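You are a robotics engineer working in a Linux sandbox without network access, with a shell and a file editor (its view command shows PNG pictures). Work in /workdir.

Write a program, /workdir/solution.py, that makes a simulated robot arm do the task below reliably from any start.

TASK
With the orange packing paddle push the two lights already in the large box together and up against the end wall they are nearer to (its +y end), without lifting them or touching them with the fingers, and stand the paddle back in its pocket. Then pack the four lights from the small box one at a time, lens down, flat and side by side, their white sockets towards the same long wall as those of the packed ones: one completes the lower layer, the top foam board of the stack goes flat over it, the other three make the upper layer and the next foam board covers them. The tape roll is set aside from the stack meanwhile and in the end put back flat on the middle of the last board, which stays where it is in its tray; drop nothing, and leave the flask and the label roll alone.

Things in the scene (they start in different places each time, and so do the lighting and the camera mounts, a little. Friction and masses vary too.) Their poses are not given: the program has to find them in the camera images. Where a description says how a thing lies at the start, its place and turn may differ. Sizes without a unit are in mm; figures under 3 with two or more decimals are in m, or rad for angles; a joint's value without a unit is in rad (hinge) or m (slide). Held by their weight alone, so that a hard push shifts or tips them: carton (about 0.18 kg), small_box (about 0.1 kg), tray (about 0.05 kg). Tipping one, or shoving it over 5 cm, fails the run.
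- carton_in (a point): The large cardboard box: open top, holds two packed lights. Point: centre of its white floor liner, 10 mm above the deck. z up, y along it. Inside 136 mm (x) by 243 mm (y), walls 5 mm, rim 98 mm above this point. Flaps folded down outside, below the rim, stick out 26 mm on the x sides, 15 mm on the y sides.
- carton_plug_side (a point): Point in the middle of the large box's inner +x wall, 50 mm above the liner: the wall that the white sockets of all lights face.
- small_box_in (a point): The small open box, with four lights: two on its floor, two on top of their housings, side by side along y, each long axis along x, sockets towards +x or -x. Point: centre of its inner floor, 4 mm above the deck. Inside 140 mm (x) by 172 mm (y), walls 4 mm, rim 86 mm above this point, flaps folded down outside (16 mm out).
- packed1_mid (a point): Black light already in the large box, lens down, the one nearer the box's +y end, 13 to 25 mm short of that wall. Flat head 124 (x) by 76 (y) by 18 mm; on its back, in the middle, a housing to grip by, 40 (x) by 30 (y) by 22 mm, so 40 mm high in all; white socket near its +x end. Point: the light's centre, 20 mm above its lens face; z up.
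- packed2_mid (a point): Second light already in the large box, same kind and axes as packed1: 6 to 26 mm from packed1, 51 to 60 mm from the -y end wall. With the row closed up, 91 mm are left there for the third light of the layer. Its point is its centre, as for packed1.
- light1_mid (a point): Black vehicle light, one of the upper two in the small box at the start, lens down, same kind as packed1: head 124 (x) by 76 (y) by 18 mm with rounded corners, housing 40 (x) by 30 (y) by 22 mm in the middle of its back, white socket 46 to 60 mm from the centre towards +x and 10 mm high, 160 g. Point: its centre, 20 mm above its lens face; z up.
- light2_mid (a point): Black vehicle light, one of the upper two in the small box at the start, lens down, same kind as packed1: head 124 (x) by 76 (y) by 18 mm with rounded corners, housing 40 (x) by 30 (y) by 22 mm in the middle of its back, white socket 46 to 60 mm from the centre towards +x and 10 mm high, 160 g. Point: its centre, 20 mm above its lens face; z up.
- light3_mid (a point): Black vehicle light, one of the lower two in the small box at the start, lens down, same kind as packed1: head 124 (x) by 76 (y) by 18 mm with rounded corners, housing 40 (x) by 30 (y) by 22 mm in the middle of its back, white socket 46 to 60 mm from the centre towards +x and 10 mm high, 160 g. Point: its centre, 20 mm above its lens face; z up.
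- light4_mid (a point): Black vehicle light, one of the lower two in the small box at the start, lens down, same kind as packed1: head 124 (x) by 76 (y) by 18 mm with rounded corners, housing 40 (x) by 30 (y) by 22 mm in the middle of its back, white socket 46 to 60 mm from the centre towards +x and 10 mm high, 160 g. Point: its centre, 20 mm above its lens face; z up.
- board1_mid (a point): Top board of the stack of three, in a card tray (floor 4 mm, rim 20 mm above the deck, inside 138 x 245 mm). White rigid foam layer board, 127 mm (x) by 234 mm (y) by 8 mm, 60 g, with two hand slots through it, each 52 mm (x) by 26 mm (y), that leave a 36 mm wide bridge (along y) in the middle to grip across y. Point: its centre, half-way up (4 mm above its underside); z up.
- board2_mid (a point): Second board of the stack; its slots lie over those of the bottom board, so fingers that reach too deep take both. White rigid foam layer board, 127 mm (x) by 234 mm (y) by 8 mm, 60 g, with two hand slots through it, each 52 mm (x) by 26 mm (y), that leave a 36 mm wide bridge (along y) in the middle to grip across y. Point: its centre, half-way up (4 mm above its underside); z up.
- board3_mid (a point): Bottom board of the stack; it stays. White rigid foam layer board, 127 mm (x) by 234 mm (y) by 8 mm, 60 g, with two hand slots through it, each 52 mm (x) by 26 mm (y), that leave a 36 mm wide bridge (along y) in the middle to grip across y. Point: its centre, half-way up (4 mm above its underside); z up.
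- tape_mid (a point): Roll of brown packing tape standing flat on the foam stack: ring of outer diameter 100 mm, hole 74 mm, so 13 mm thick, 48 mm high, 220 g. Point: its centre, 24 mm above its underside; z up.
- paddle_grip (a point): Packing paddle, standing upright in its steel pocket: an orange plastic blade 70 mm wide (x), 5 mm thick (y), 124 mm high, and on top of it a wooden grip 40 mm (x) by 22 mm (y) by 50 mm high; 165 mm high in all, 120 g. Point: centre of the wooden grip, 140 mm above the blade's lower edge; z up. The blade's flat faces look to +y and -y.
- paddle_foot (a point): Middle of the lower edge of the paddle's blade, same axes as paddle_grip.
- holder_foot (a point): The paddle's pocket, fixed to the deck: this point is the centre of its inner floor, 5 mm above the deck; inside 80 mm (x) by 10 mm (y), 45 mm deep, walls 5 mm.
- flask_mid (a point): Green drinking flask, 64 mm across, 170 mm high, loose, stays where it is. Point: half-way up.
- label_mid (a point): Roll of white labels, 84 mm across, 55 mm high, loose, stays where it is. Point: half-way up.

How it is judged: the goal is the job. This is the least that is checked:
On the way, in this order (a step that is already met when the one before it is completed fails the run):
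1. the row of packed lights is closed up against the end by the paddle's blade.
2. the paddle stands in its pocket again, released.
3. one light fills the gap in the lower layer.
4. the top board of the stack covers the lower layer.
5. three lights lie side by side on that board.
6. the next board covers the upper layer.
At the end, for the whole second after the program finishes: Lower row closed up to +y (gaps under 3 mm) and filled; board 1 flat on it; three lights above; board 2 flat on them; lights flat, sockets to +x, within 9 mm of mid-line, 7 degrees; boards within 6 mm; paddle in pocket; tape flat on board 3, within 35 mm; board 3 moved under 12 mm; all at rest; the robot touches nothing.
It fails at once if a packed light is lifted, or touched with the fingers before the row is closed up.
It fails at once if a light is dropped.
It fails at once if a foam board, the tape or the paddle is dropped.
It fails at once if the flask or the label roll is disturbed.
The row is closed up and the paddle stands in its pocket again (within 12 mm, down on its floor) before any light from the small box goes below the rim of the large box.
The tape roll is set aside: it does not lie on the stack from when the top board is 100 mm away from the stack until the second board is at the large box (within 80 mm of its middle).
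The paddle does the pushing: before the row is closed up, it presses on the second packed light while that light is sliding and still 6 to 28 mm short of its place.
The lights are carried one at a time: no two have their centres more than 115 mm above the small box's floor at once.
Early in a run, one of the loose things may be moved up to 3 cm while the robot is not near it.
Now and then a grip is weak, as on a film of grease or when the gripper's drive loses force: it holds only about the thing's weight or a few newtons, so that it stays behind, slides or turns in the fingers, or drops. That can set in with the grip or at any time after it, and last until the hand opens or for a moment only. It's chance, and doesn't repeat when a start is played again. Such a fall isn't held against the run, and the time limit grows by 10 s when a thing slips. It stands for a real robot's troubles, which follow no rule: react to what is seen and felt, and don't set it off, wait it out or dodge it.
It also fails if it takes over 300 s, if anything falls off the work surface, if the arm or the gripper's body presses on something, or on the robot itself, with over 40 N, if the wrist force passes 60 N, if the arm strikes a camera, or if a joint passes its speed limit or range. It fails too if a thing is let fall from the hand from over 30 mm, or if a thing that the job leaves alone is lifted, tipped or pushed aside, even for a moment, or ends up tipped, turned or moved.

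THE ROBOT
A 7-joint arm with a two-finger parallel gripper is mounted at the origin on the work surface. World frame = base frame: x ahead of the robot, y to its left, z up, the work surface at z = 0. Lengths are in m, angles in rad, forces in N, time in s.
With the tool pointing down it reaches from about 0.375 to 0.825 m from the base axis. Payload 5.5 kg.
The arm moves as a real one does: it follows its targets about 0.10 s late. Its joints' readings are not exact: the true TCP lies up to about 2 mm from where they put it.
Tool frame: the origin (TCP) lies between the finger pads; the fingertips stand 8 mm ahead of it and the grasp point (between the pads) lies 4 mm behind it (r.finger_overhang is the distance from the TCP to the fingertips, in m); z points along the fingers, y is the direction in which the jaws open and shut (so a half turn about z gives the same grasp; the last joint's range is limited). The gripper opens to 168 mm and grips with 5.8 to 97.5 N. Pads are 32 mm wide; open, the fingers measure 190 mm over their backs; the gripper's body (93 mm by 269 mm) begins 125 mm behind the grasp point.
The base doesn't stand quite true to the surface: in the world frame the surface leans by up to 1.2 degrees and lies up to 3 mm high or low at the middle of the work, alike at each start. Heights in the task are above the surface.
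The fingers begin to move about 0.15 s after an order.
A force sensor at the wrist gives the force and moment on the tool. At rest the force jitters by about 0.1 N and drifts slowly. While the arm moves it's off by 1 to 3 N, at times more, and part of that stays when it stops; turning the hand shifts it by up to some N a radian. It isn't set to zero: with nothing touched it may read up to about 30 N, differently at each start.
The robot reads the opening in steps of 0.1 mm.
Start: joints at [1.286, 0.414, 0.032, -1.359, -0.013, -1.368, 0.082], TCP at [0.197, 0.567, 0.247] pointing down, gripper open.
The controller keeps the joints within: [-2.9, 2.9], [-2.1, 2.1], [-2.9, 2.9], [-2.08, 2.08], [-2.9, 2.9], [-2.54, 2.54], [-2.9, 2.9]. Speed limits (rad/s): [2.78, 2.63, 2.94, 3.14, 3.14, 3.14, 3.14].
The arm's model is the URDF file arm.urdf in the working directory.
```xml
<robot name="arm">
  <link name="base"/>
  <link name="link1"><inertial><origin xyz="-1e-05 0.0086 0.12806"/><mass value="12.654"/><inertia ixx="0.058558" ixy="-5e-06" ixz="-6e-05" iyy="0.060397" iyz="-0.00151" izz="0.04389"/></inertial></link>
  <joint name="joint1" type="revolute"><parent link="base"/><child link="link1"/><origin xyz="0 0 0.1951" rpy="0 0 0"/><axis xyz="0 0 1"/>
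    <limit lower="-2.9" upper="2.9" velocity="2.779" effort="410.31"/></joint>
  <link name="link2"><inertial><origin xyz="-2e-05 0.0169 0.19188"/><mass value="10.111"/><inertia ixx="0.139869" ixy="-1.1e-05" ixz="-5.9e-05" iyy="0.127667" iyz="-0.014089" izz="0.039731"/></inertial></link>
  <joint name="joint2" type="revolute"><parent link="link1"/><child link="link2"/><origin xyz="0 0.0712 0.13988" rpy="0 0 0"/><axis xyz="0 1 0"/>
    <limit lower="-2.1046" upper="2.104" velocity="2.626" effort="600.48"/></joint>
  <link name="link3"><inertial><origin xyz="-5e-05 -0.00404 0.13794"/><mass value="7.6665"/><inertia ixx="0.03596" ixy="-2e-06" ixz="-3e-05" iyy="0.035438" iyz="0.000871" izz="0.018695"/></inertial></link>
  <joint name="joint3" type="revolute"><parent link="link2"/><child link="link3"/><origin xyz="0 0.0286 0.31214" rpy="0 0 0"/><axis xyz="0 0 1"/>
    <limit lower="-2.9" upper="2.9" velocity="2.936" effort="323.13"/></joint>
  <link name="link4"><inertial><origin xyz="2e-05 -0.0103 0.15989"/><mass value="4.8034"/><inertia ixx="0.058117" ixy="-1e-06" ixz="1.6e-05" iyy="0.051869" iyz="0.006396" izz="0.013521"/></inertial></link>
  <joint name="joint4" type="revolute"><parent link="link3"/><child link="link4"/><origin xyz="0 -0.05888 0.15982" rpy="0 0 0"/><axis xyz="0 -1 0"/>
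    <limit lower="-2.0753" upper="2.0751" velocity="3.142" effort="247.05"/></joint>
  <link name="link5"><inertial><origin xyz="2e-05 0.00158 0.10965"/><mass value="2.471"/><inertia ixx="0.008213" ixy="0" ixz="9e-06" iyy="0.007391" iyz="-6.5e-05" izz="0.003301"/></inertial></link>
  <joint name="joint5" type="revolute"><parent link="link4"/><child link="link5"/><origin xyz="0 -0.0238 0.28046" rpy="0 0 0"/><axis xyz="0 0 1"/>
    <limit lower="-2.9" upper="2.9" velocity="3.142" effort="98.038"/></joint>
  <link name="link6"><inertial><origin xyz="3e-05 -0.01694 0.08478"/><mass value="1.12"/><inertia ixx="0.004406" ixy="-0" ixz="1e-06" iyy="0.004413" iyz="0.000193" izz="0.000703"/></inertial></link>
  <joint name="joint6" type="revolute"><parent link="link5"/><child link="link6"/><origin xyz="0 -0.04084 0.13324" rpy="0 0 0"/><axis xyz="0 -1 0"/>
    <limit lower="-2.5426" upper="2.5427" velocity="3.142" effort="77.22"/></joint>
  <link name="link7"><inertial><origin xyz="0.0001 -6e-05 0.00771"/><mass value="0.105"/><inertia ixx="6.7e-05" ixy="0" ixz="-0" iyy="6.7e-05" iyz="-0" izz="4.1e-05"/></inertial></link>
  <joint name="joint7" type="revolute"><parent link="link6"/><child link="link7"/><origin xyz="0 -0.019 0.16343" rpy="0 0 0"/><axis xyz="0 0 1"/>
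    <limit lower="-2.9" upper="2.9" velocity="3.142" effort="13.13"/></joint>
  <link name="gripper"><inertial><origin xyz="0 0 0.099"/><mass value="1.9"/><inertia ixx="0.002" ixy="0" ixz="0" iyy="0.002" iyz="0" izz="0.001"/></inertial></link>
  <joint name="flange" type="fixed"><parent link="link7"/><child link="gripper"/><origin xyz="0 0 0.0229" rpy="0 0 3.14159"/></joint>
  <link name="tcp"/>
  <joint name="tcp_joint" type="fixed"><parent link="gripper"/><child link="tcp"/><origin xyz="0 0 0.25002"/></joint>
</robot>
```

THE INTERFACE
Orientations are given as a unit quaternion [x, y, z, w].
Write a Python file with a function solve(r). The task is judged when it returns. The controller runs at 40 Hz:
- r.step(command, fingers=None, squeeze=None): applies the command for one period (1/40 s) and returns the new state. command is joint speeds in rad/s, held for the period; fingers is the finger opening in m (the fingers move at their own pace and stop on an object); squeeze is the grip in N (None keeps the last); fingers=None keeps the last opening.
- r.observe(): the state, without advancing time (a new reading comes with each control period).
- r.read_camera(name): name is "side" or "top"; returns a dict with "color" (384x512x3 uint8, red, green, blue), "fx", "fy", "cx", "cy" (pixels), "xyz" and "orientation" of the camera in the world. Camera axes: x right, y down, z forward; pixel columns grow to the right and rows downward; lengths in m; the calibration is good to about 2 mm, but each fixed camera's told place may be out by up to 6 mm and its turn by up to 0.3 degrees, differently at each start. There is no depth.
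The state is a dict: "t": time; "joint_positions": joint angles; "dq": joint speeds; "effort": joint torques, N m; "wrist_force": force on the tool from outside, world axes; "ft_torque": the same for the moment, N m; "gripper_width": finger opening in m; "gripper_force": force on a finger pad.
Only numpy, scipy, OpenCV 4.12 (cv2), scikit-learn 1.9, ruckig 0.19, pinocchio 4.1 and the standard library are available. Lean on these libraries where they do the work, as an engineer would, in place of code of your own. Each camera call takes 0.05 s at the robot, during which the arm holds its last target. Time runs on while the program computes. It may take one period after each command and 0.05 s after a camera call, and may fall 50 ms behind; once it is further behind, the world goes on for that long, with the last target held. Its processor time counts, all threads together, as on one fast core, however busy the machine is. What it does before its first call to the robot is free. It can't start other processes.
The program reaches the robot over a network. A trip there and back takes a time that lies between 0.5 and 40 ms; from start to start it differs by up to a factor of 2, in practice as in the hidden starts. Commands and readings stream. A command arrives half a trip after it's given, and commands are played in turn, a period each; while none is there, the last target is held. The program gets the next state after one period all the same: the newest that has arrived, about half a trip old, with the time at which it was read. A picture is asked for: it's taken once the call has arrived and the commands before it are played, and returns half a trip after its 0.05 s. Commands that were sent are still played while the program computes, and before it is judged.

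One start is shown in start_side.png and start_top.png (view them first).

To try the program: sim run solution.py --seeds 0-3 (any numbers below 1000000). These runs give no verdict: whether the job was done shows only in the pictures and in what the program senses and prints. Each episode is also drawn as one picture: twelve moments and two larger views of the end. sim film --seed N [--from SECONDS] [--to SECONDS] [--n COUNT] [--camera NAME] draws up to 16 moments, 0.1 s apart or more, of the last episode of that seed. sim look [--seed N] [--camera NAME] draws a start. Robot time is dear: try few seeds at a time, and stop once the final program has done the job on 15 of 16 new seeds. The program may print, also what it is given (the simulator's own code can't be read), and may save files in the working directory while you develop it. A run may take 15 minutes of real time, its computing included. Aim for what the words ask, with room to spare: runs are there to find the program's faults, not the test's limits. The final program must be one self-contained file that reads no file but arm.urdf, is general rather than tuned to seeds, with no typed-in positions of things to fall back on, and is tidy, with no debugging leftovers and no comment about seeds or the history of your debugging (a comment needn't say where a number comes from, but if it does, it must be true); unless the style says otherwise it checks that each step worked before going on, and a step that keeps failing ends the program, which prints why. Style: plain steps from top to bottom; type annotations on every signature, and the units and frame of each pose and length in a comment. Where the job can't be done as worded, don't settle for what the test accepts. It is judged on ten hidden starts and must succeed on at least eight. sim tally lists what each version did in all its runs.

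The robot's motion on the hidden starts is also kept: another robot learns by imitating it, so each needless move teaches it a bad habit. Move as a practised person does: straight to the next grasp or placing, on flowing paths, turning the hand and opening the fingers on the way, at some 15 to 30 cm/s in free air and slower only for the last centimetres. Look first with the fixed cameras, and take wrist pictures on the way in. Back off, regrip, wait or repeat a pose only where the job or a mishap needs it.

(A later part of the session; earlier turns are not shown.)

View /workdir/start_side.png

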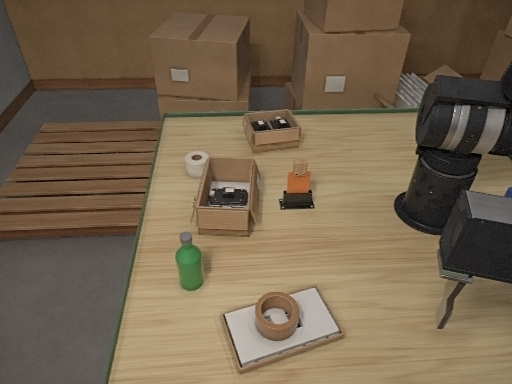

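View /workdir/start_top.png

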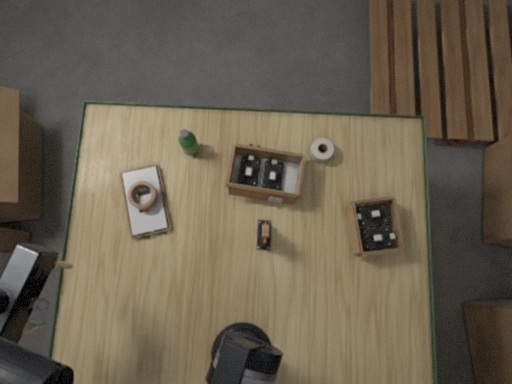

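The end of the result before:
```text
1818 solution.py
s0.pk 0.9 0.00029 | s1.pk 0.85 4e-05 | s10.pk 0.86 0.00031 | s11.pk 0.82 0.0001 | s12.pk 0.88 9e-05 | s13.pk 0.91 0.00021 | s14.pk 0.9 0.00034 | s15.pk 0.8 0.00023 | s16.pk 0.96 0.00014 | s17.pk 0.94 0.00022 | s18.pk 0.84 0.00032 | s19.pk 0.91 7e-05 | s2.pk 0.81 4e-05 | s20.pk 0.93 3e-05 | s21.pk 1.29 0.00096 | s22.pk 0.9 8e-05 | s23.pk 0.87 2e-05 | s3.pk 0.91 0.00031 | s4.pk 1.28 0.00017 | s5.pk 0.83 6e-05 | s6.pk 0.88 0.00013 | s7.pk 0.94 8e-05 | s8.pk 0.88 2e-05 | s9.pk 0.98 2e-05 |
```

```bash
cd /workdir; echo '{}' > dev/inject.txt; cat dev/wrap.py; sed -n 1,620p solution.py
```

```bash
cd /workdir; sed -n 620,1230p solution.py
```

```bash
cd /workdir; sed -n 1230,1820p solution.py
```

```text
import sys,pickle,time,traceback,os,importlib.util
import numpy as np
spec=importlib.util.spec_from_file_location('sol','/workdir/solution.py')
np.set_printoptions(suppress=True,linewidth=200,legacy='1.25')
class Rec:
    def __init__(s,r): s.r=r; s.finger_overhang=r.finger_overhang; s.steps=[]; s.pics=[]; s.last=None; s.force_open=0
    def observe(s): s.last=s.r.observe(); return s.last
    def step(s,c,fingers=None,squeeze=None):
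        if s.force_open>0: s.force_open-=1; fingers=s.open_to
        s.last=s.r.step(c,fingers=fingers,squeeze=squeeze); s.steps.append((np.array(c),fingers,squeeze,s.last)); return s.last
    def read_camera(s,n):
        p=s.r.read_camera(n); s.pics.append((n,p,s.last)); return p
mm=lambda p:(np.array(p)*(1e3,1e3,1e3,57.3)).round(1).tolist()
def solve(r):
    S=importlib.util.module_from_spec(spec); sys.modules['sol']=S; spec.loader.exec_module(S)
    R=Rec(r); L=[]; scenes=[]
    LOG=lambda *a:L.append(f"{R.last['t']:6.2f} "+' '.join(map(str,a)))
    S.print=lambda *a:(LOG('PRINT',*a),print(f"{R.last['t']:.1f}",*a))
    look,locate,follow,put,fallen,close=S.Scene.look,S.Scene.locate,S.Arm.follow,S.Packer.put_down,S.find_fallen,S.Packer.close_on
    def look2(self):
        if self.views: scenes.append((len(R.pics)-2,dict(self.errors),[(t.name,t.pose.copy(),t.holder and t.holder.name,t is self.held) for t in self.things]))
        look(self)
    def locate2(self,base,pair=False):
        b=base.pose.copy(); locate(self,base,pair)
        LOG('locate',base.name,round(base.match,2),mm(base.pose),'JUMP'*(S.apart(b,base.pose)>.008),[(t.name,round(t.match,2),mm(S.relative(t.pose,base.pose)))+((round(t.facing,1),) if t.facing<9 else ()) for t in self.showing(base)])
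    def fallen2(sc,t,g):
        res=fallen(sc,t,g); LOG('found',res,mm(t.pose)); return res
    def close2(self,t,*a):
        close(self,t,*a); LOG('grip',t.name,round(self.arm.grip_width*1e3,1),mm(S.relative(t.pose,self.arm.measured())))
    rng=np.random.default_rng(); done=set(); armed=[None]
    cfg=eval(open('/workdir/dev/inject.txt').read())
    def put2(self,place,doubt=0.):
        t=self.scene.held; tag=(id(t),id(place.holder))
        if not doubt and t.name in cfg and tag not in done:
            done.add(tag)
            if rng.random()<cfg[t.name]: armed[0]=rng.uniform(*cfg.get('when',(.08,.7)))
        put(self,place,doubt); LOG('land',t.name,mm(S.relative(S.shifted(self.arm.measured(),*self.in_hand),place.pose)),self.arm.weakened)
    def follow2(self,path,opening=None):
        if armed[0] is not None and self.grip_width is not None:
            n=int(armed[0]*len(path)); armed[0]=None
            def gen():
                for i,p in enumerate(path):
                    if i==n: R.force_open=cfg.get('open',14); R.open_to=self.grip_width+.005; LOG('INJECT',p.round(3))
                    yield p
            class P:
                def __iter__(s): return gen()
                def __getitem__(s,i): return path[i]
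                def __array__(s,*a,**k): return path
            return follow(self,P(),opening)
        return follow(self,path,opening)
    S.Scene.look,S.Scene.locate,S.Arm.follow,S.Packer.put_down,S.find_fallen,S.Packer.close_on=look2,locate2,follow2,put2,fallen2,close2
    try: S.solve(R)
    except Exception as e:
        print(traceback.format_exc()[-700:]); L.append(repr(e))
    finally:
        key=int(R.pics[0][1]['xyz'][0]*1e5); print('key',key,'t',R.last['t'])
        open(f'/workdir/dev/runs/{key}.txt','w').write('\n'.join(L)+'\n'); pickle.dump((R.steps,R.pics,scenes),open(f'/workdir/dev/runs/{key}.pk','wb'))
"""Close up the row in the carton with the paddle, then pack four lights and two foam boards.

The job's steps are in `do_job`, at the end of this file.

Frames and units
    Lengths are in m, angles in rad, forces in N and times in s.
    The *deck frame* is the base frame, tilted and raised so that the work surface is z = 0.
    A *pose* is (x, y, z, yaw), in the deck frame unless another is named. A thing's pose is that
    of the middle of its underside, with the axes of the task. The hand's pose is that of the point
    midway between its fingertips, which point straight down; the jaws move along its y axis.

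Method
    Things are located by drawing a model of them and fitting it to both cameras' pictures. The
    cameras' mounting errors are found by fitting the hand's body in the same way. Pictures are
    taken while the arm stands still anyway, as the fingers close or open.
"""
from __future__ import annotations

from collections.abc import Callable, Iterable, Iterator, Sequence
from dataclasses import dataclass
from itertools import combinations
from typing import Any, Literal

import cv2
import numpy as np
import pinocchio as pin
import ruckig
from numpy.typing import ArrayLike
from scipy.optimize import least_squares
from scipy.spatial.transform import Rotation

Array = np.ndarray
Colour = tuple[float, float, float]  # red, green, blue, as shares of the deck's brightness

# The work surface in the base frame, z = a x + b y + c (m), measured by touching it with the fingers.
DECK_PLANE = (-0.00909, -0.00135, 0.00621)
DECK = pin.SE3(Rotation.from_rotvec([DECK_PLANE[1], -DECK_PLANE[0], 0.0]).as_matrix(),
               np.array([0.0, 0.0, DECK_PLANE[2]]))  # the deck frame in the base frame


class Failure(Exception):
    """A step cannot be done, and the job ends."""


def turn(yaw: float) -> Array:
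    """Rotation matrix for a turn about z (rad)."""
    c, s = np.cos(yaw), np.sin(yaw)
    return np.array([[c, -s, 0.0], [s, c, 0.0], [0.0, 0.0, 1.0]])


def turns(period: float, count: int) -> Array:
    """Angles spread evenly over a period (rad)."""
    return np.arange(count) * period / count


def wrap(angle: float, period: float = 2 * np.pi) -> float:
    """The angle nearest to zero that is equal to this one but for whole periods (rad)."""
    return (angle + period / 2) % period - period / 2


def shifted(pose: Array, x: float = 0.0, y: float = 0.0, z: float = 0.0, yaw: float = 0.0) -> Array:
    """The pose that lies at (x, y, z, yaw) in the frame of the given pose (m, rad)."""
    return np.r_[pose[:3] + turn(pose[3]) @ (x, y, z), pose[3] + yaw]


def relative(pose: Array, frame: Array) -> Array:
    """A pose as (x, y, z, yaw) in the frame of another pose (m, rad)."""
    return np.r_[(pose[:3] - frame[:3]) @ turn(frame[3]), wrap(pose[3] - frame[3])]


def apart(a: Array, b: Array) -> float:
    """Horizontal distance (m) between two deck-frame points or poses."""
    return float(np.hypot(a[0] - b[0], a[1] - b[1]))


def bearing(pose: Array) -> float:
    """Direction (rad) of a deck-frame point or pose from the robot's base."""
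    return float(np.arctan2(pose[1], pose[0]))


# ---------------------------------------------------------------------------------------------
# Models of the things. All lengths in this section are in m, in the thing's own frame.
# ---------------------------------------------------------------------------------------------

WOOD: Colour = (1.17, 1.04, 0.81)
CARD: Colour = (1.04, 0.86, 0.66)
BROWN: Colour = (1.05, 0.81, 0.57)
SHADOW: Colour = (0.50, 0.41, 0.32)
WHITE: Colour = (1.33, 1.31, 1.28)
GREY: Colour = (0.90, 0.87, 0.82)
BLACK: Colour = (0.37, 0.35, 0.32)
ORANGE: Colour = (1.35, 0.78, 0.44)
GREEN: Colour = (0.45, 0.95, 0.45)
SHADE = 0.72  # brightness of an upright face against a level one

LIGHT_WIDTH, LIGHT_HEIGHT, HEAD_HEIGHT = 0.076, 0.040, 0.018  # m
BOARD_HEIGHT, TAPE_HEIGHT, PADDLE_HEIGHT, BLADE_THICKNESS = 0.008, 0.048, 0.165, 0.005  # m
LABEL_OFFSET = -0.0038  # m, of the white label on a light's housing, along the light's x
CARTON_LENGTH, BOX_LENGTH = 0.243, 0.172  # m, inside, along y
CARTON_FLOOR, BOX_FLOOR, TRAY_FLOOR, POCKET_FLOOR = 0.010, 0.004, 0.004, 0.005  # m above the deck
CARTON_RIM, POCKET_RIM = 0.108, 0.050  # m above the deck
BODY_CENTRE, BODY_UNDERSIDE = 0.2074, 0.137  # m above the fingertips, of the hand's body


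@dataclass
class Face:
    """A flat convex face. Faces that share a part name are given one colour when fitted."""
    corners: Array  # (n, 3), anticlockwise seen from outside
    colour: Array
    part: str
    rank: float  # the height that decides the drawing order: the cameras look from above


class Shape:
    """Faces packed into arrays for drawing."""

    def __init__(self, faces: list[Face]) -> None:
        self.corners = np.vstack([f.corners for f in faces])
        self.starts = np.cumsum([0] + [len(f.corners) for f in faces])
        normals = np.array([np.cross(f.corners[1] - f.corners[0], f.corners[2] - f.corners[1]) for f in faces])
        self.normals = normals / np.linalg.norm(normals, axis=1, keepdims=True)
        self.ranks = np.array([f.rank for f in faces])
        self.colours = np.array([f.colour for f in faces], np.float32)
        self.part_names, self.parts = np.unique([f.part for f in faces], return_inverse=True)
        self.size = np.abs(self.corners).max(axis=0)  # m: half extent in x, half extent in y, height


def outline(x: float, y: float, radius: float = 0.0, at: ArrayLike = (0.0, 0.0)) -> Array:
    """Corners (n, 2) of an x by y rectangle, anticlockwise, rounded with the given radius."""
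    signs = np.array([[1, 1], [-1, 1], [-1, -1], [1, -1]])
    if radius == 0:
        return signs * (x / 2, y / 2) + at
    count = 6 if 2 * radius == x else 3
    angles = (np.arange(4 * count) + 0.5) * np.pi / (2 * count)
    centres = np.repeat(signs, count, axis=0) * (x / 2 - radius, y / 2 - radius)
    return centres + radius / np.cos(np.pi / (6 * count)) * np.c_[np.cos(angles), np.sin(angles)] + at


def disc(diameter: float) -> Array:
    """Corners (n, 2) of a circle."""
    return outline(diameter, diameter, diameter / 2)


def lid(part: str, edge: Array, z: float, colour: Colour) -> list[Face]:
    """A level face at height z."""
    return [Face(np.c_[edge, np.full(len(edge), z)], np.array(colour), part, z)]


def band(part: str, lower: Array, z0: float, upper: Array, z1: float, colour: Colour, rank: float) -> list[Face]:
    """The faces that join one outline at height z0 to another at z1."""
    count, faces = len(lower), []
    for i in range(count):
        j = (i + 1) % count
        corners = np.c_[[lower[i], lower[j], upper[j], upper[i]], [z0, z0, z1, z1]]
        if z0 == z1:
            faces.append(Face(corners, np.array(colour), part, rank))
        else:
            side = i if count == 4 else 8 * i // count
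            faces.append(Face(corners, SHADE * np.array(colour), f"{part} {side}", rank))
    return faces


def prism(part: str, edge: Array, z0: float, z1: float, colour: Colour) -> list[Face]:
    """An upright solid between two heights."""
    return band(part, edge, z0, edge, z1, colour, z1 - 1e-4) + lid(part, edge, z1, colour)


def tube(part: str, inner: Array, outer: Array, floor: float, z1: float, colour: Colour) -> list[Face]:
    """Upright walls from the ground to z1, of which the inside shows down to the floor."""
    return (band(f"{part} inside", inner, z1, inner, floor, colour, floor + 1e-4)
            + band(f"{part} outside", outer, 0.0, outer, z1, colour, z1 - 1e-4)
            + band(f"{part} rim", outer, z1, inner, z1, colour, z1))


def screws(x: float, y: float, size: float, z: float) -> list[Face]:
    """Four bright screw heads at the corners of an x by y rectangle."""
    return [f for at in outline(x, y) for f in lid("screws", outline(size, size, at=at), z, GREY)]


def open_box(x: float, y: float, wall: float, floor: float, rim: float,
             flaps: Sequence[tuple[float, float]] = ()) -> list[Face]:
    """A card box, x by y inside. Flaps: how far they stick out and hang down, on the x and y sides."""
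    inner, outer = outline(x, y), outline(x + 2 * wall, y + 2 * wall)
    faces = lid("floor", inner, floor, SHADOW) + tube("wall", inner, outer, floor, rim, CARD)
    for i in range(4 if flaps else 0):
        a, b = outer[i], outer[(i + 1) % 4]
        out, down = flaps[1 - i % 2]
        away, along = (a + b) / np.linalg.norm(a + b), (b - a) / np.linalg.norm(b - a)
        a, b = a + 0.004 * along, b - 0.004 * along
        corners = np.c_[[a + out * away, b + out * away, b + wall * away, a + wall * away],
                        [rim - down, rim - down, rim - 0.001, rim - 0.001]]
        faces.append(Face(corners, 0.85 * np.array(CARD), f"flap {i}", rim - 5e-5))
        faces.append(Face(corners[::-1], SHADE * np.array(CARD), f"under flap {i}", 0.0))
    return faces


def light_shape() -> Shape:
    head = outline(0.122, 0.073, 0.018)
    sides = band("head", head, 0.0, head, HEAD_HEIGHT, BLACK, HEAD_HEIGHT - 1e-4)
    return Shape([Face(f.corners, f.colour, "edge", f.rank) for f in sides]
                 + lid("back", head, HEAD_HEIGHT, BLACK) + screws(0.080, 0.052, 0.0045, 0.020)
                 + prism("socket", outline(0.0134, 0.0185, at=(0.053, 0.0)), HEAD_HEIGHT, 0.0273, WHITE)
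                 + prism("housing", outline(0.040, 0.030), HEAD_HEIGHT, LIGHT_HEIGHT, BLACK)
                 + lid("label", outline(0.027, 0.019, at=(LABEL_OFFSET, 0.0)), LIGHT_HEIGHT + 1e-4, WHITE))


def board_shape() -> Shape:
    edge = outline(0.1265, 0.234)
    faces = band("edge", edge, 0.0, edge, BOARD_HEIGHT, WHITE, BOARD_HEIGHT - 1e-4)
    pieces = [outline(0.1265, 0.036)]
    for sign in (1, -1):
        slot = outline(0.052, 0.026, at=(0.0, sign * 0.031))
        faces += band("slot", slot, BOARD_HEIGHT, slot, 0.0, WHITE, 2e-4)
        pieces += [outline(0.1265, 0.073, at=(0.0, sign * 0.0805))]
        pieces += [outline(0.03725, 0.026, at=(x, sign * 0.031)) for x in (0.044625, -0.044625)]
    return Shape(faces + [face for piece in pieces for face in lid("top", piece, BOARD_HEIGHT, WHITE)])


def pocket_shape() -> Shape:
    return Shape(prism("plate", outline(0.108, 0.049), 0.0, 0.003, BLACK) + screws(0.094, 0.036, 0.008, 0.005)
                 + tube("wall", outline(0.080, 0.010), outline(0.090, 0.020), POCKET_FLOOR, POCKET_RIM, BLACK))


def paddle_shape() -> Shape:
    blade, sunk = outline(0.070, BLADE_THICKNESS), POCKET_RIM - POCKET_FLOOR
    return Shape(band("blade", blade, 0.0, blade, sunk, ORANGE, sunk - 1e-3)
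                 + prism("blade", blade, sunk, 0.124, ORANGE)
                 + prism("grip", outline(0.040, 0.022), 0.115, PADDLE_HEIGHT, (1.25, 1.02, 0.78)))


def flask_shape() -> Shape:
    return Shape(band("body", disc(0.064), 0.0, disc(0.064), 0.112, GREEN, 0.112)
                 + band("shoulder", disc(0.064), 0.112, disc(0.024), 0.148, GREEN, 0.148)
                 + prism("cap", disc(0.028), 0.150, 0.170, GREY))


LIGHT, BOARD, POCKET, PADDLE, FLASK = light_shape(), board_shape(), pocket_shape(), paddle_shape(), flask_shape()
CARTON = Shape(open_box(0.136, CARTON_LENGTH, 0.005, CARTON_FLOOR, CARTON_RIM, ((0.025, 0.067), (0.010, 0.070)))
               + lid("liner", outline(0.130, 0.237), CARTON_FLOOR + 5e-5, GREY))
SMALL_BOX = Shape(open_box(0.140, BOX_LENGTH, 0.004, BOX_FLOOR, 0.090, ((0.015, 0.043), (0.009, 0.058)))
< truncated lines 298-419 >
...gs: Sequence[Thing], window: Window, fine: int) -> Drawing:
    """Paint the things from far to near and from low to high, with fine x fine samples a pixel."""
    size = (np.array(window[2:]) - window[:2]) * fine
    polygons, rows = [], [np.r_[-np.inf, 0.0, -1, 0, WOOD, np.zeros(6)][None]]
    for index, thing in enumerate(things):
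        shape, corners = thing.shape, thing.corners
        pixels = (camera.project(corners) - window[:2] + 0.5) * fine - 0.5
        if (pixels.max(axis=0) < 0).any() or (pixels.min(axis=0) > size).any():
            continue
        firsts, normals = shape.starts[:-1], shape.normals @ turn(thing.pose[3]).T
        offsets = np.einsum("ij,ij->i", normals, corners[firsts] - camera.position)
        depths = (corners - camera.position) @ camera.axes[:, 2]
        shown, ones = np.flatnonzero(offsets < 0), np.ones(len(firsts))
        fixed_point = np.rint(pixels * 16).astype(np.int32)
        polygons += [fixed_point[shape.starts[i]:shape.starts[i + 1]] for i in shown]
        nearness = 0.0 if shape is HAND_BODY else -apart((thing.holder or thing).pose, camera.position)
        rows.append(np.column_stack([
            nearness * ones, shape.ranks + thing.pose[2], index * ones,
            PARTS_PER_THING * (index + 1) + shape.parts, shape.colours, normals, offsets,
            np.minimum.reduceat(depths, firsts), np.maximum.reduceat(depths, firsts)])[shown])
    table = np.vstack(rows)
    order = np.lexsort((table[:, 1], table[:, 0]))
    faces = np.zeros(size[::-1], np.uint16)
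    for number, row in enumerate(order[1:].tolist(), 1):
        cv2.fillConvexPoly(faces, polygons[row - 1], number, shift=4)
    table = table[order]
    return Drawing(faces, table[:, 2].astype(int), table[:, 3].astype(int),
                   table[:, 4:7].astype(np.float32), table[:, 7:10], table[:, 10], table[:, 11:])


def blurred(view: View, image: Array) -> Array:
    """An image with 2 x 2 samples a pixel as the camera would see it."""
    image = cv2.resize(image, None, fx=0.5, fy=0.5, interpolation=cv2.INTER_AREA)
    return cv2.GaussianBlur(image, (0, 0), LENS_BLUR[view.name])


def coloured(view: View, drawing: Drawing) -> Array:
    """A drawing with 2 x 2 samples a pixel as the camera would see it, in opponent colours."""
    colours = np.vstack([view.backdrop, drawing.colour[1:]]).astype(np.float32) @ OPPONENT.T
    return blurred(view, colours[drawing.faces])


def shares_seen(view: View, scene: Sequence[Thing], groups: Sequence[Sequence[Thing]]) -> list[float]:
    """For each group of things, the share of its outline that is in the picture and not hidden."""
    window = window_round(view, [t for group in groups for t in group], 1)
    if window is None:
        return [0.0] * len(groups)
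    drawing = draw(view.camera, scene, window, 1)
    counts = np.bincount(drawing.owner[drawing.faces].ravel() + 1, cut(view.clear, window).ravel(), len(scene) + 1)
    hulls = [cv2.convexHull(view.camera.project(group[0].corners).astype(np.float32)) for group in groups]
    return [sum(counts[scene.index(t) + 1] for t in group) / cv2.contourArea(hull)
            for group, hull in zip(groups, hulls)]


def explained(view: View, others: Sequence[Thing], thing: Thing) -> float:
    """How much better the picture is explained with the thing than without it."""
    window = window_round(view, [thing], 2)
    if window is None:
        return 0.0
    image = cv2.transform(cut(view.image, window), OPPONENT)
    without, with_it = (np.linalg.norm(image - coloured(view, draw(view.camera, scene, window, 2)), axis=2)
                        for scene in (others, [*others, thing]))
    return float(((without - with_it) * cut(view.clear, window)).sum())


def end_for_end(pose: Array) -> Array:
    """A light's deck-frame pose turned half round about its label."""
    return shifted(pose, x=2 * LABEL_OFFSET, yaw=np.pi)


def socket_evidence(view: View, scene: Sequence[Thing], light: Thing) -> float:
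    """Positive if the picture shows a light's socket at its +x end, negative if at the other end.

    Each end counts as far as it shows. It is compared with the black beside it, so shadows cancel.
    """
    others, evidence = [t for t in scene if t is not light], 0.0
    parts = PARTS_PER_THING + np.searchsorted(LIGHT.part_names, ["socket", "back"])
    for sign, pose in ((1, light.pose), (-1, end_for_end(light.pose))):
        trial = Thing(light.name, LIGHT, pose, light.holder)
        window = window_round(view, [trial], 2)
        if window is None:
            continue
        drawing, clear = draw(view.camera, [trial, *others], window, 2), cut(view.clear, window)
        socket, back = (blurred(view, (drawing.part == p).astype(np.float32)[drawing.faces]) * clear for p in parts)
        core, beside = socket ** 3, cv2.GaussianBlur(socket, (0, 0), 3) * (back > 0.8)
        if core.sum() > 1 and beside.sum() > 1e-3:
            whiteness = cut(view.image, window) @ (-1.0, 0.0, 2.0)  # card comes out as dark as black does
            bright, dark = (max(np.average(whiteness, weights=w), 0.0) + 0.03 for w in (core, beside))
            excess = np.clip(np.log(bright / dark) - SOCKET_CONTRAST[view.name], -0.6, 0.6)
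            evidence += sign * min(core.sum() / 6, 1.0) * excess
    return float(evidence)


def correlate(image: Array, model: Array, mask: Array) -> Array:
    """Normalised correlation, at each offset, of an image with a masked model of zero mean."""
    planes = cv2.split(image)
    energy = cv2.matchTemplate(sum(p * p for p in planes), mask, cv2.TM_CCORR)
    energy -= sum(cv2.matchTemplate(p, mask, cv2.TM_CCORR) ** 2 for p in planes) / mask.sum()
    energy = np.maximum(energy, 0.01 * mask.sum()) * (model ** 2).sum()
    return cv2.matchTemplate(image, model, cv2.TM_CCORR) / np.sqrt(energy + 1e-9)


def snap(view: View, scene: Sequence[Thing], movers: Sequence[Thing], reach: float,
         yaws: ArrayLike = (0.0,)) -> float:
    """Move things as one to the pixel where they match the picture best; return that correlation.

    They are tried up to `reach` (m) away, and turned by each of `yaws` (rad) about the first of
    them. A strip of their surroundings is matched too, except round a light, which may lie on any.
    """
    camera, pivot = view.camera, movers[0].pose.copy()
    offsets = [relative(t.pose, pivot) for t in movers]
    indices = [scene.index(t) for t in movers]
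    pixels = int(reach / ((pivot[:3] - camera.position) @ camera.axes[:, 2]) * camera.focal[0]) + 1
    best, best_pose = -1.0, pivot

    def put(pose: Array) -> None:
        for thing, offset in zip(movers, offsets):
            thing.pose = shifted(pose, *offset)

    for yaw in yaws:
        put(shifted(pivot, yaw=yaw))
        window = window_round(view, movers, 2)
        if window is None:
            continue
        drawing = draw(camera, scene, window, 2)
        own = np.isin(drawing.owner, indices).astype(np.float32)[drawing.faces[::2, ::2]]
        if movers[0].shape is not LIGHT:
            own = cv2.dilate(own, np.ones((5, 5)))
        own *= cut(view.clear, window)
        if own.sum() < 60:
            continue
        model = coloured(view, drawing)
        model = (model - np.tensordot(own, model, 2) / own.sum()) * own[..., None]
        wide = (max(window[0] - pixels, 0), max(window[1] - pixels, 0), window[2] + pixels, window[3] + pixels)
        scores = correlate(cv2.transform(cut(view.image, wide), OPPONENT), model, own)
        rows, columns = np.ogrid[:scores.shape[0], :scores.shape[1]]
        away = np.hypot(columns + wide[0] - window[0], rows + wide[1] - window[1]) / max(pixels, 10)
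        _, score, _, corner = cv2.minMaxLoc(scores - 0.05 * away)  # when in doubt, it has not moved
        if score > best:
            middle = np.r_[pivot[:2], pivot[2] + movers[0].shape.size[2] / 2]
            moved = camera.point(camera.project(middle) + corner + wide[:2] - window[:2], middle[2])
            best, best_pose = score, np.r_[moved[:2], pivot[2], pivot[3] + yaw]
    put(best_pose)
    return best


def detail(image: Array, clear: Array, blur: float) -> Array:
    """Blur an image (pixels) and take its local mean off, so that edges count and shading does not."""
    mask = clear[..., None]
    smooth = cv2.GaussianBlur(image, (0, 0), blur) * mask
    return smooth - cv2.blur(smooth, (7, 7)) * (mask / np.maximum(cv2.blur(clear, (7, 7)), 0.05)[..., None])


def edge_motion(camera: Camera, drawing: Drawing, window: Window, colours: Array, slots: Array,
                poses: Array) -> Array:
    """How each pixel's colour changes with the x, y and yaw of some deck-frame poses.

    An edge moves with the face that was painted last. `slots` gives the pose that each face goes
    with, or -1. The result has the shape (rows, columns, 9 * poses).
    """
    faces, height, width = drawing.faces, window[3] - window[1], window[2] - window[0]
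    fine, count = faces.shape[0] // height, 9 * len(poses)
    cells, amounts = [], []
    for axis, (before, after) in enumerate(((faces[:, :-1], faces[:, 1:]), (faces[:-1], faces[1:]))):
        row, column = np.divmod(np.flatnonzero(before != after), before.shape[1])
        a, b = before[row, column], after[row, column]
        keep = (slots[np.maximum(a, b)] >= 0) & (drawing.part[a] != drawing.part[b])
        a, b, row, column = a[keep], b[keep], row[keep], column[keep]
        face = np.maximum(a, b)
        pixels = (np.c_[column, row] + 0.5) / fine - 0.5 + window[:2]
        rays = camera.rays(pixels)
        slope = np.minimum(np.einsum("ij,ij->i", rays, drawing.normal[face]), -1e-6)
        depth = np.clip(drawing.offset[face] / slope, *drawing.depths[face].T)
        lever = camera.position + rays * depth[:, None] - poses[slots[face], :3]
        flow = (camera.focal[axis] * camera.axes[:, axis]
                - np.outer(pixels[:, axis] - camera.centre[axis], camera.axes[:, 2])) / depth[:, None]
        flow[:, 2] = flow[:, 1] * lever[:, 0] - flow[:, 0] * lever[:, 1]
        amounts.append(flow[:, :, None] * (colours[a] - colours[b])[:, None] / fine)
        cells.append(((row // fine * width + column // fine) * count + 9 * slots[face])[:, None] + np.arange(9))
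    total = np.bincount(np.vstack(cells).ravel(), np.vstack(amounts).ravel(), height * width * count)
    return total.astype(np.float32).reshape(height, width, count)


def refine(view: View, scene: Sequence[Thing], movers: Sequence[Thing], rounds: int = 8) -> list[Array]:
    """Fit the movers' x, y and yaw, and every part's colour, to a picture by Gauss-Newton steps.

    Contents that are not movers themselves go with their holder.
    Returns each mover's covariance of x, y and yaw (m and rad, deck frame).
    """
    fine, soften, noise, unknowns = 4, 0.6, 0.05, 3 * len(movers)
    scale = np.tile([0.004, 0.004, 0.06], len(movers))  # m, m, rad: the largest step
    window = window_round(view, movers, 6)
    if window is None:
        return [np.eye(3) for _ in movers]
    clear, blur = cut(view.clear, window), np.hypot(LENS_BLUR[view.name], soften)
    height, width = clear.shape
    seen = detail(cut(view.image, window), clear, soften).reshape(-1, 3)
    cell = np.arange(height * width, dtype=np.int32).reshape(height, width).repeat(fine, 0).repeat(fine, 1)
    riders = {t: relative(t.pose, t.holder.pose) for t in scene if t not in movers and t.holder in movers}
    leaders = [t.holder if t in riders else t for t in scene]
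    slot_of = np.array([movers.index(t) if t in movers else -1 for t in leaders] + [-1])
    weight = np.ones((height * width, 1), np.float32)
    for number in range(rounds):
        # The colours that fit best with the present poses.
        drawing = draw(view.camera, scene, window, fine)
        _, first, part = np.unique(drawing.part, return_index=True, return_inverse=True)
        if len(first) < 2:
            return [np.eye(3) for _ in movers]
        cover = np.bincount((cell * len(first) + part.astype(np.int32)[drawing.faces]).ravel(),
                            minlength=height * width * len(first))
        cover = cover.astype(np.float32).reshape(height, width, -1) / fine ** 2
        cover = detail(cover, clear, blur).reshape(height * width, -1)
        weighted, trust = cover * weight, 3.0 if number < 2 else 0.15  # trust in the usual colours
        inverse = np.linalg.inv(weighted.T @ cover + trust * np.eye(len(first))).astype(np.float32)
        colours = inverse @ (weighted.T @ seen + trust * drawing.colour[first])
        error = seen - cover @ colours

        # A step of the poses that allows for the colours to follow.
        poses = np.array([t.pose for t in movers])
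        slopes = edge_motion(view.camera, drawing, window, colours[part], slot_of[drawing.owner], poses)
        slopes = detail(slopes, clear, blur).reshape(height * width, unknowns, 3)
        normal, gradient = np.zeros((unknowns, unknowns)), np.zeros(unknowns)
        for channel in range(3):
            slope = np.ascontiguousarray(slopes[:, :, channel])
            coupling = weighted.T @ slope
            normal += (slope * weight).T @ slope - coupling.T @ inverse @ coupling
            gradient += slope.T @ (error[:, channel] * weight[:, 0])
        covariance = np.linalg.inv(normal / (3 * noise ** 2) + np.diag((2 * scale) ** -2.0))
        step = np.clip(covariance @ gradient / (3 * noise ** 2), -scale, scale)
        for thing, change in zip(movers, step.reshape(-1, 3)):
            thing.pose = thing.pose + np.insert(change, 2, 0.0)
        for thing, offset in riders.items():
            thing.pose = shifted(thing.holder.pose, *offset)
        weight = 1 / (1 + (error ** 2).mean(axis=1, keepdims=True) / 0.06 ** 2)
        if number >= 2 and (np.abs(step) < 0.05 * scale).all():
            break
    return [with_doubt(view, t, covariance[3 * i:3 * i + 3, 3 * i:3 * i + 3]) for i, t in enumerate(movers)]


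def with_doubt(view: View, thing: Thing, covariance: Array) -> Array:
    """A fit's covariance of x, y and yaw, widened by the errors that more pixels don't average out."""
    pixels = view.camera.project(thing.middle) + FIT_DOUBT[view.name] * np.eye(2)
    spread = (view.camera.point(pixels, thing.middle[2]) - thing.middle)[:, :2]  # m, deck frame
    total = covariance.copy()
    total[:2, :2] += spread.T @ spread
    total[2, 2] += (spread ** 2).sum() / 2 / thing.shape.size[:2].max() ** 2
    return total


# ---------------------------------------------------------------------------------------------
# The arm
# ---------------------------------------------------------------------------------------------

PERIOD = 1 / 40  # s
TRAVEL_SPEED, LIFT_SPEED, CREEP_SPEED, TOUCH_SPEED = 0.28, 0.20, 0.025, 0.007  # m/s
TURN_SPEED = 1.5  # rad/s
ACCELERATION, JERK = 0.7, 5.0  # m/s^2, m/s^3
BUMP_FORCE, TOUCH_FORCE = 9.0, 2.5  # N
STICTION = 0.0012  # m: the joints stick, so to ease a contact the hand is ordered this far away from it
```

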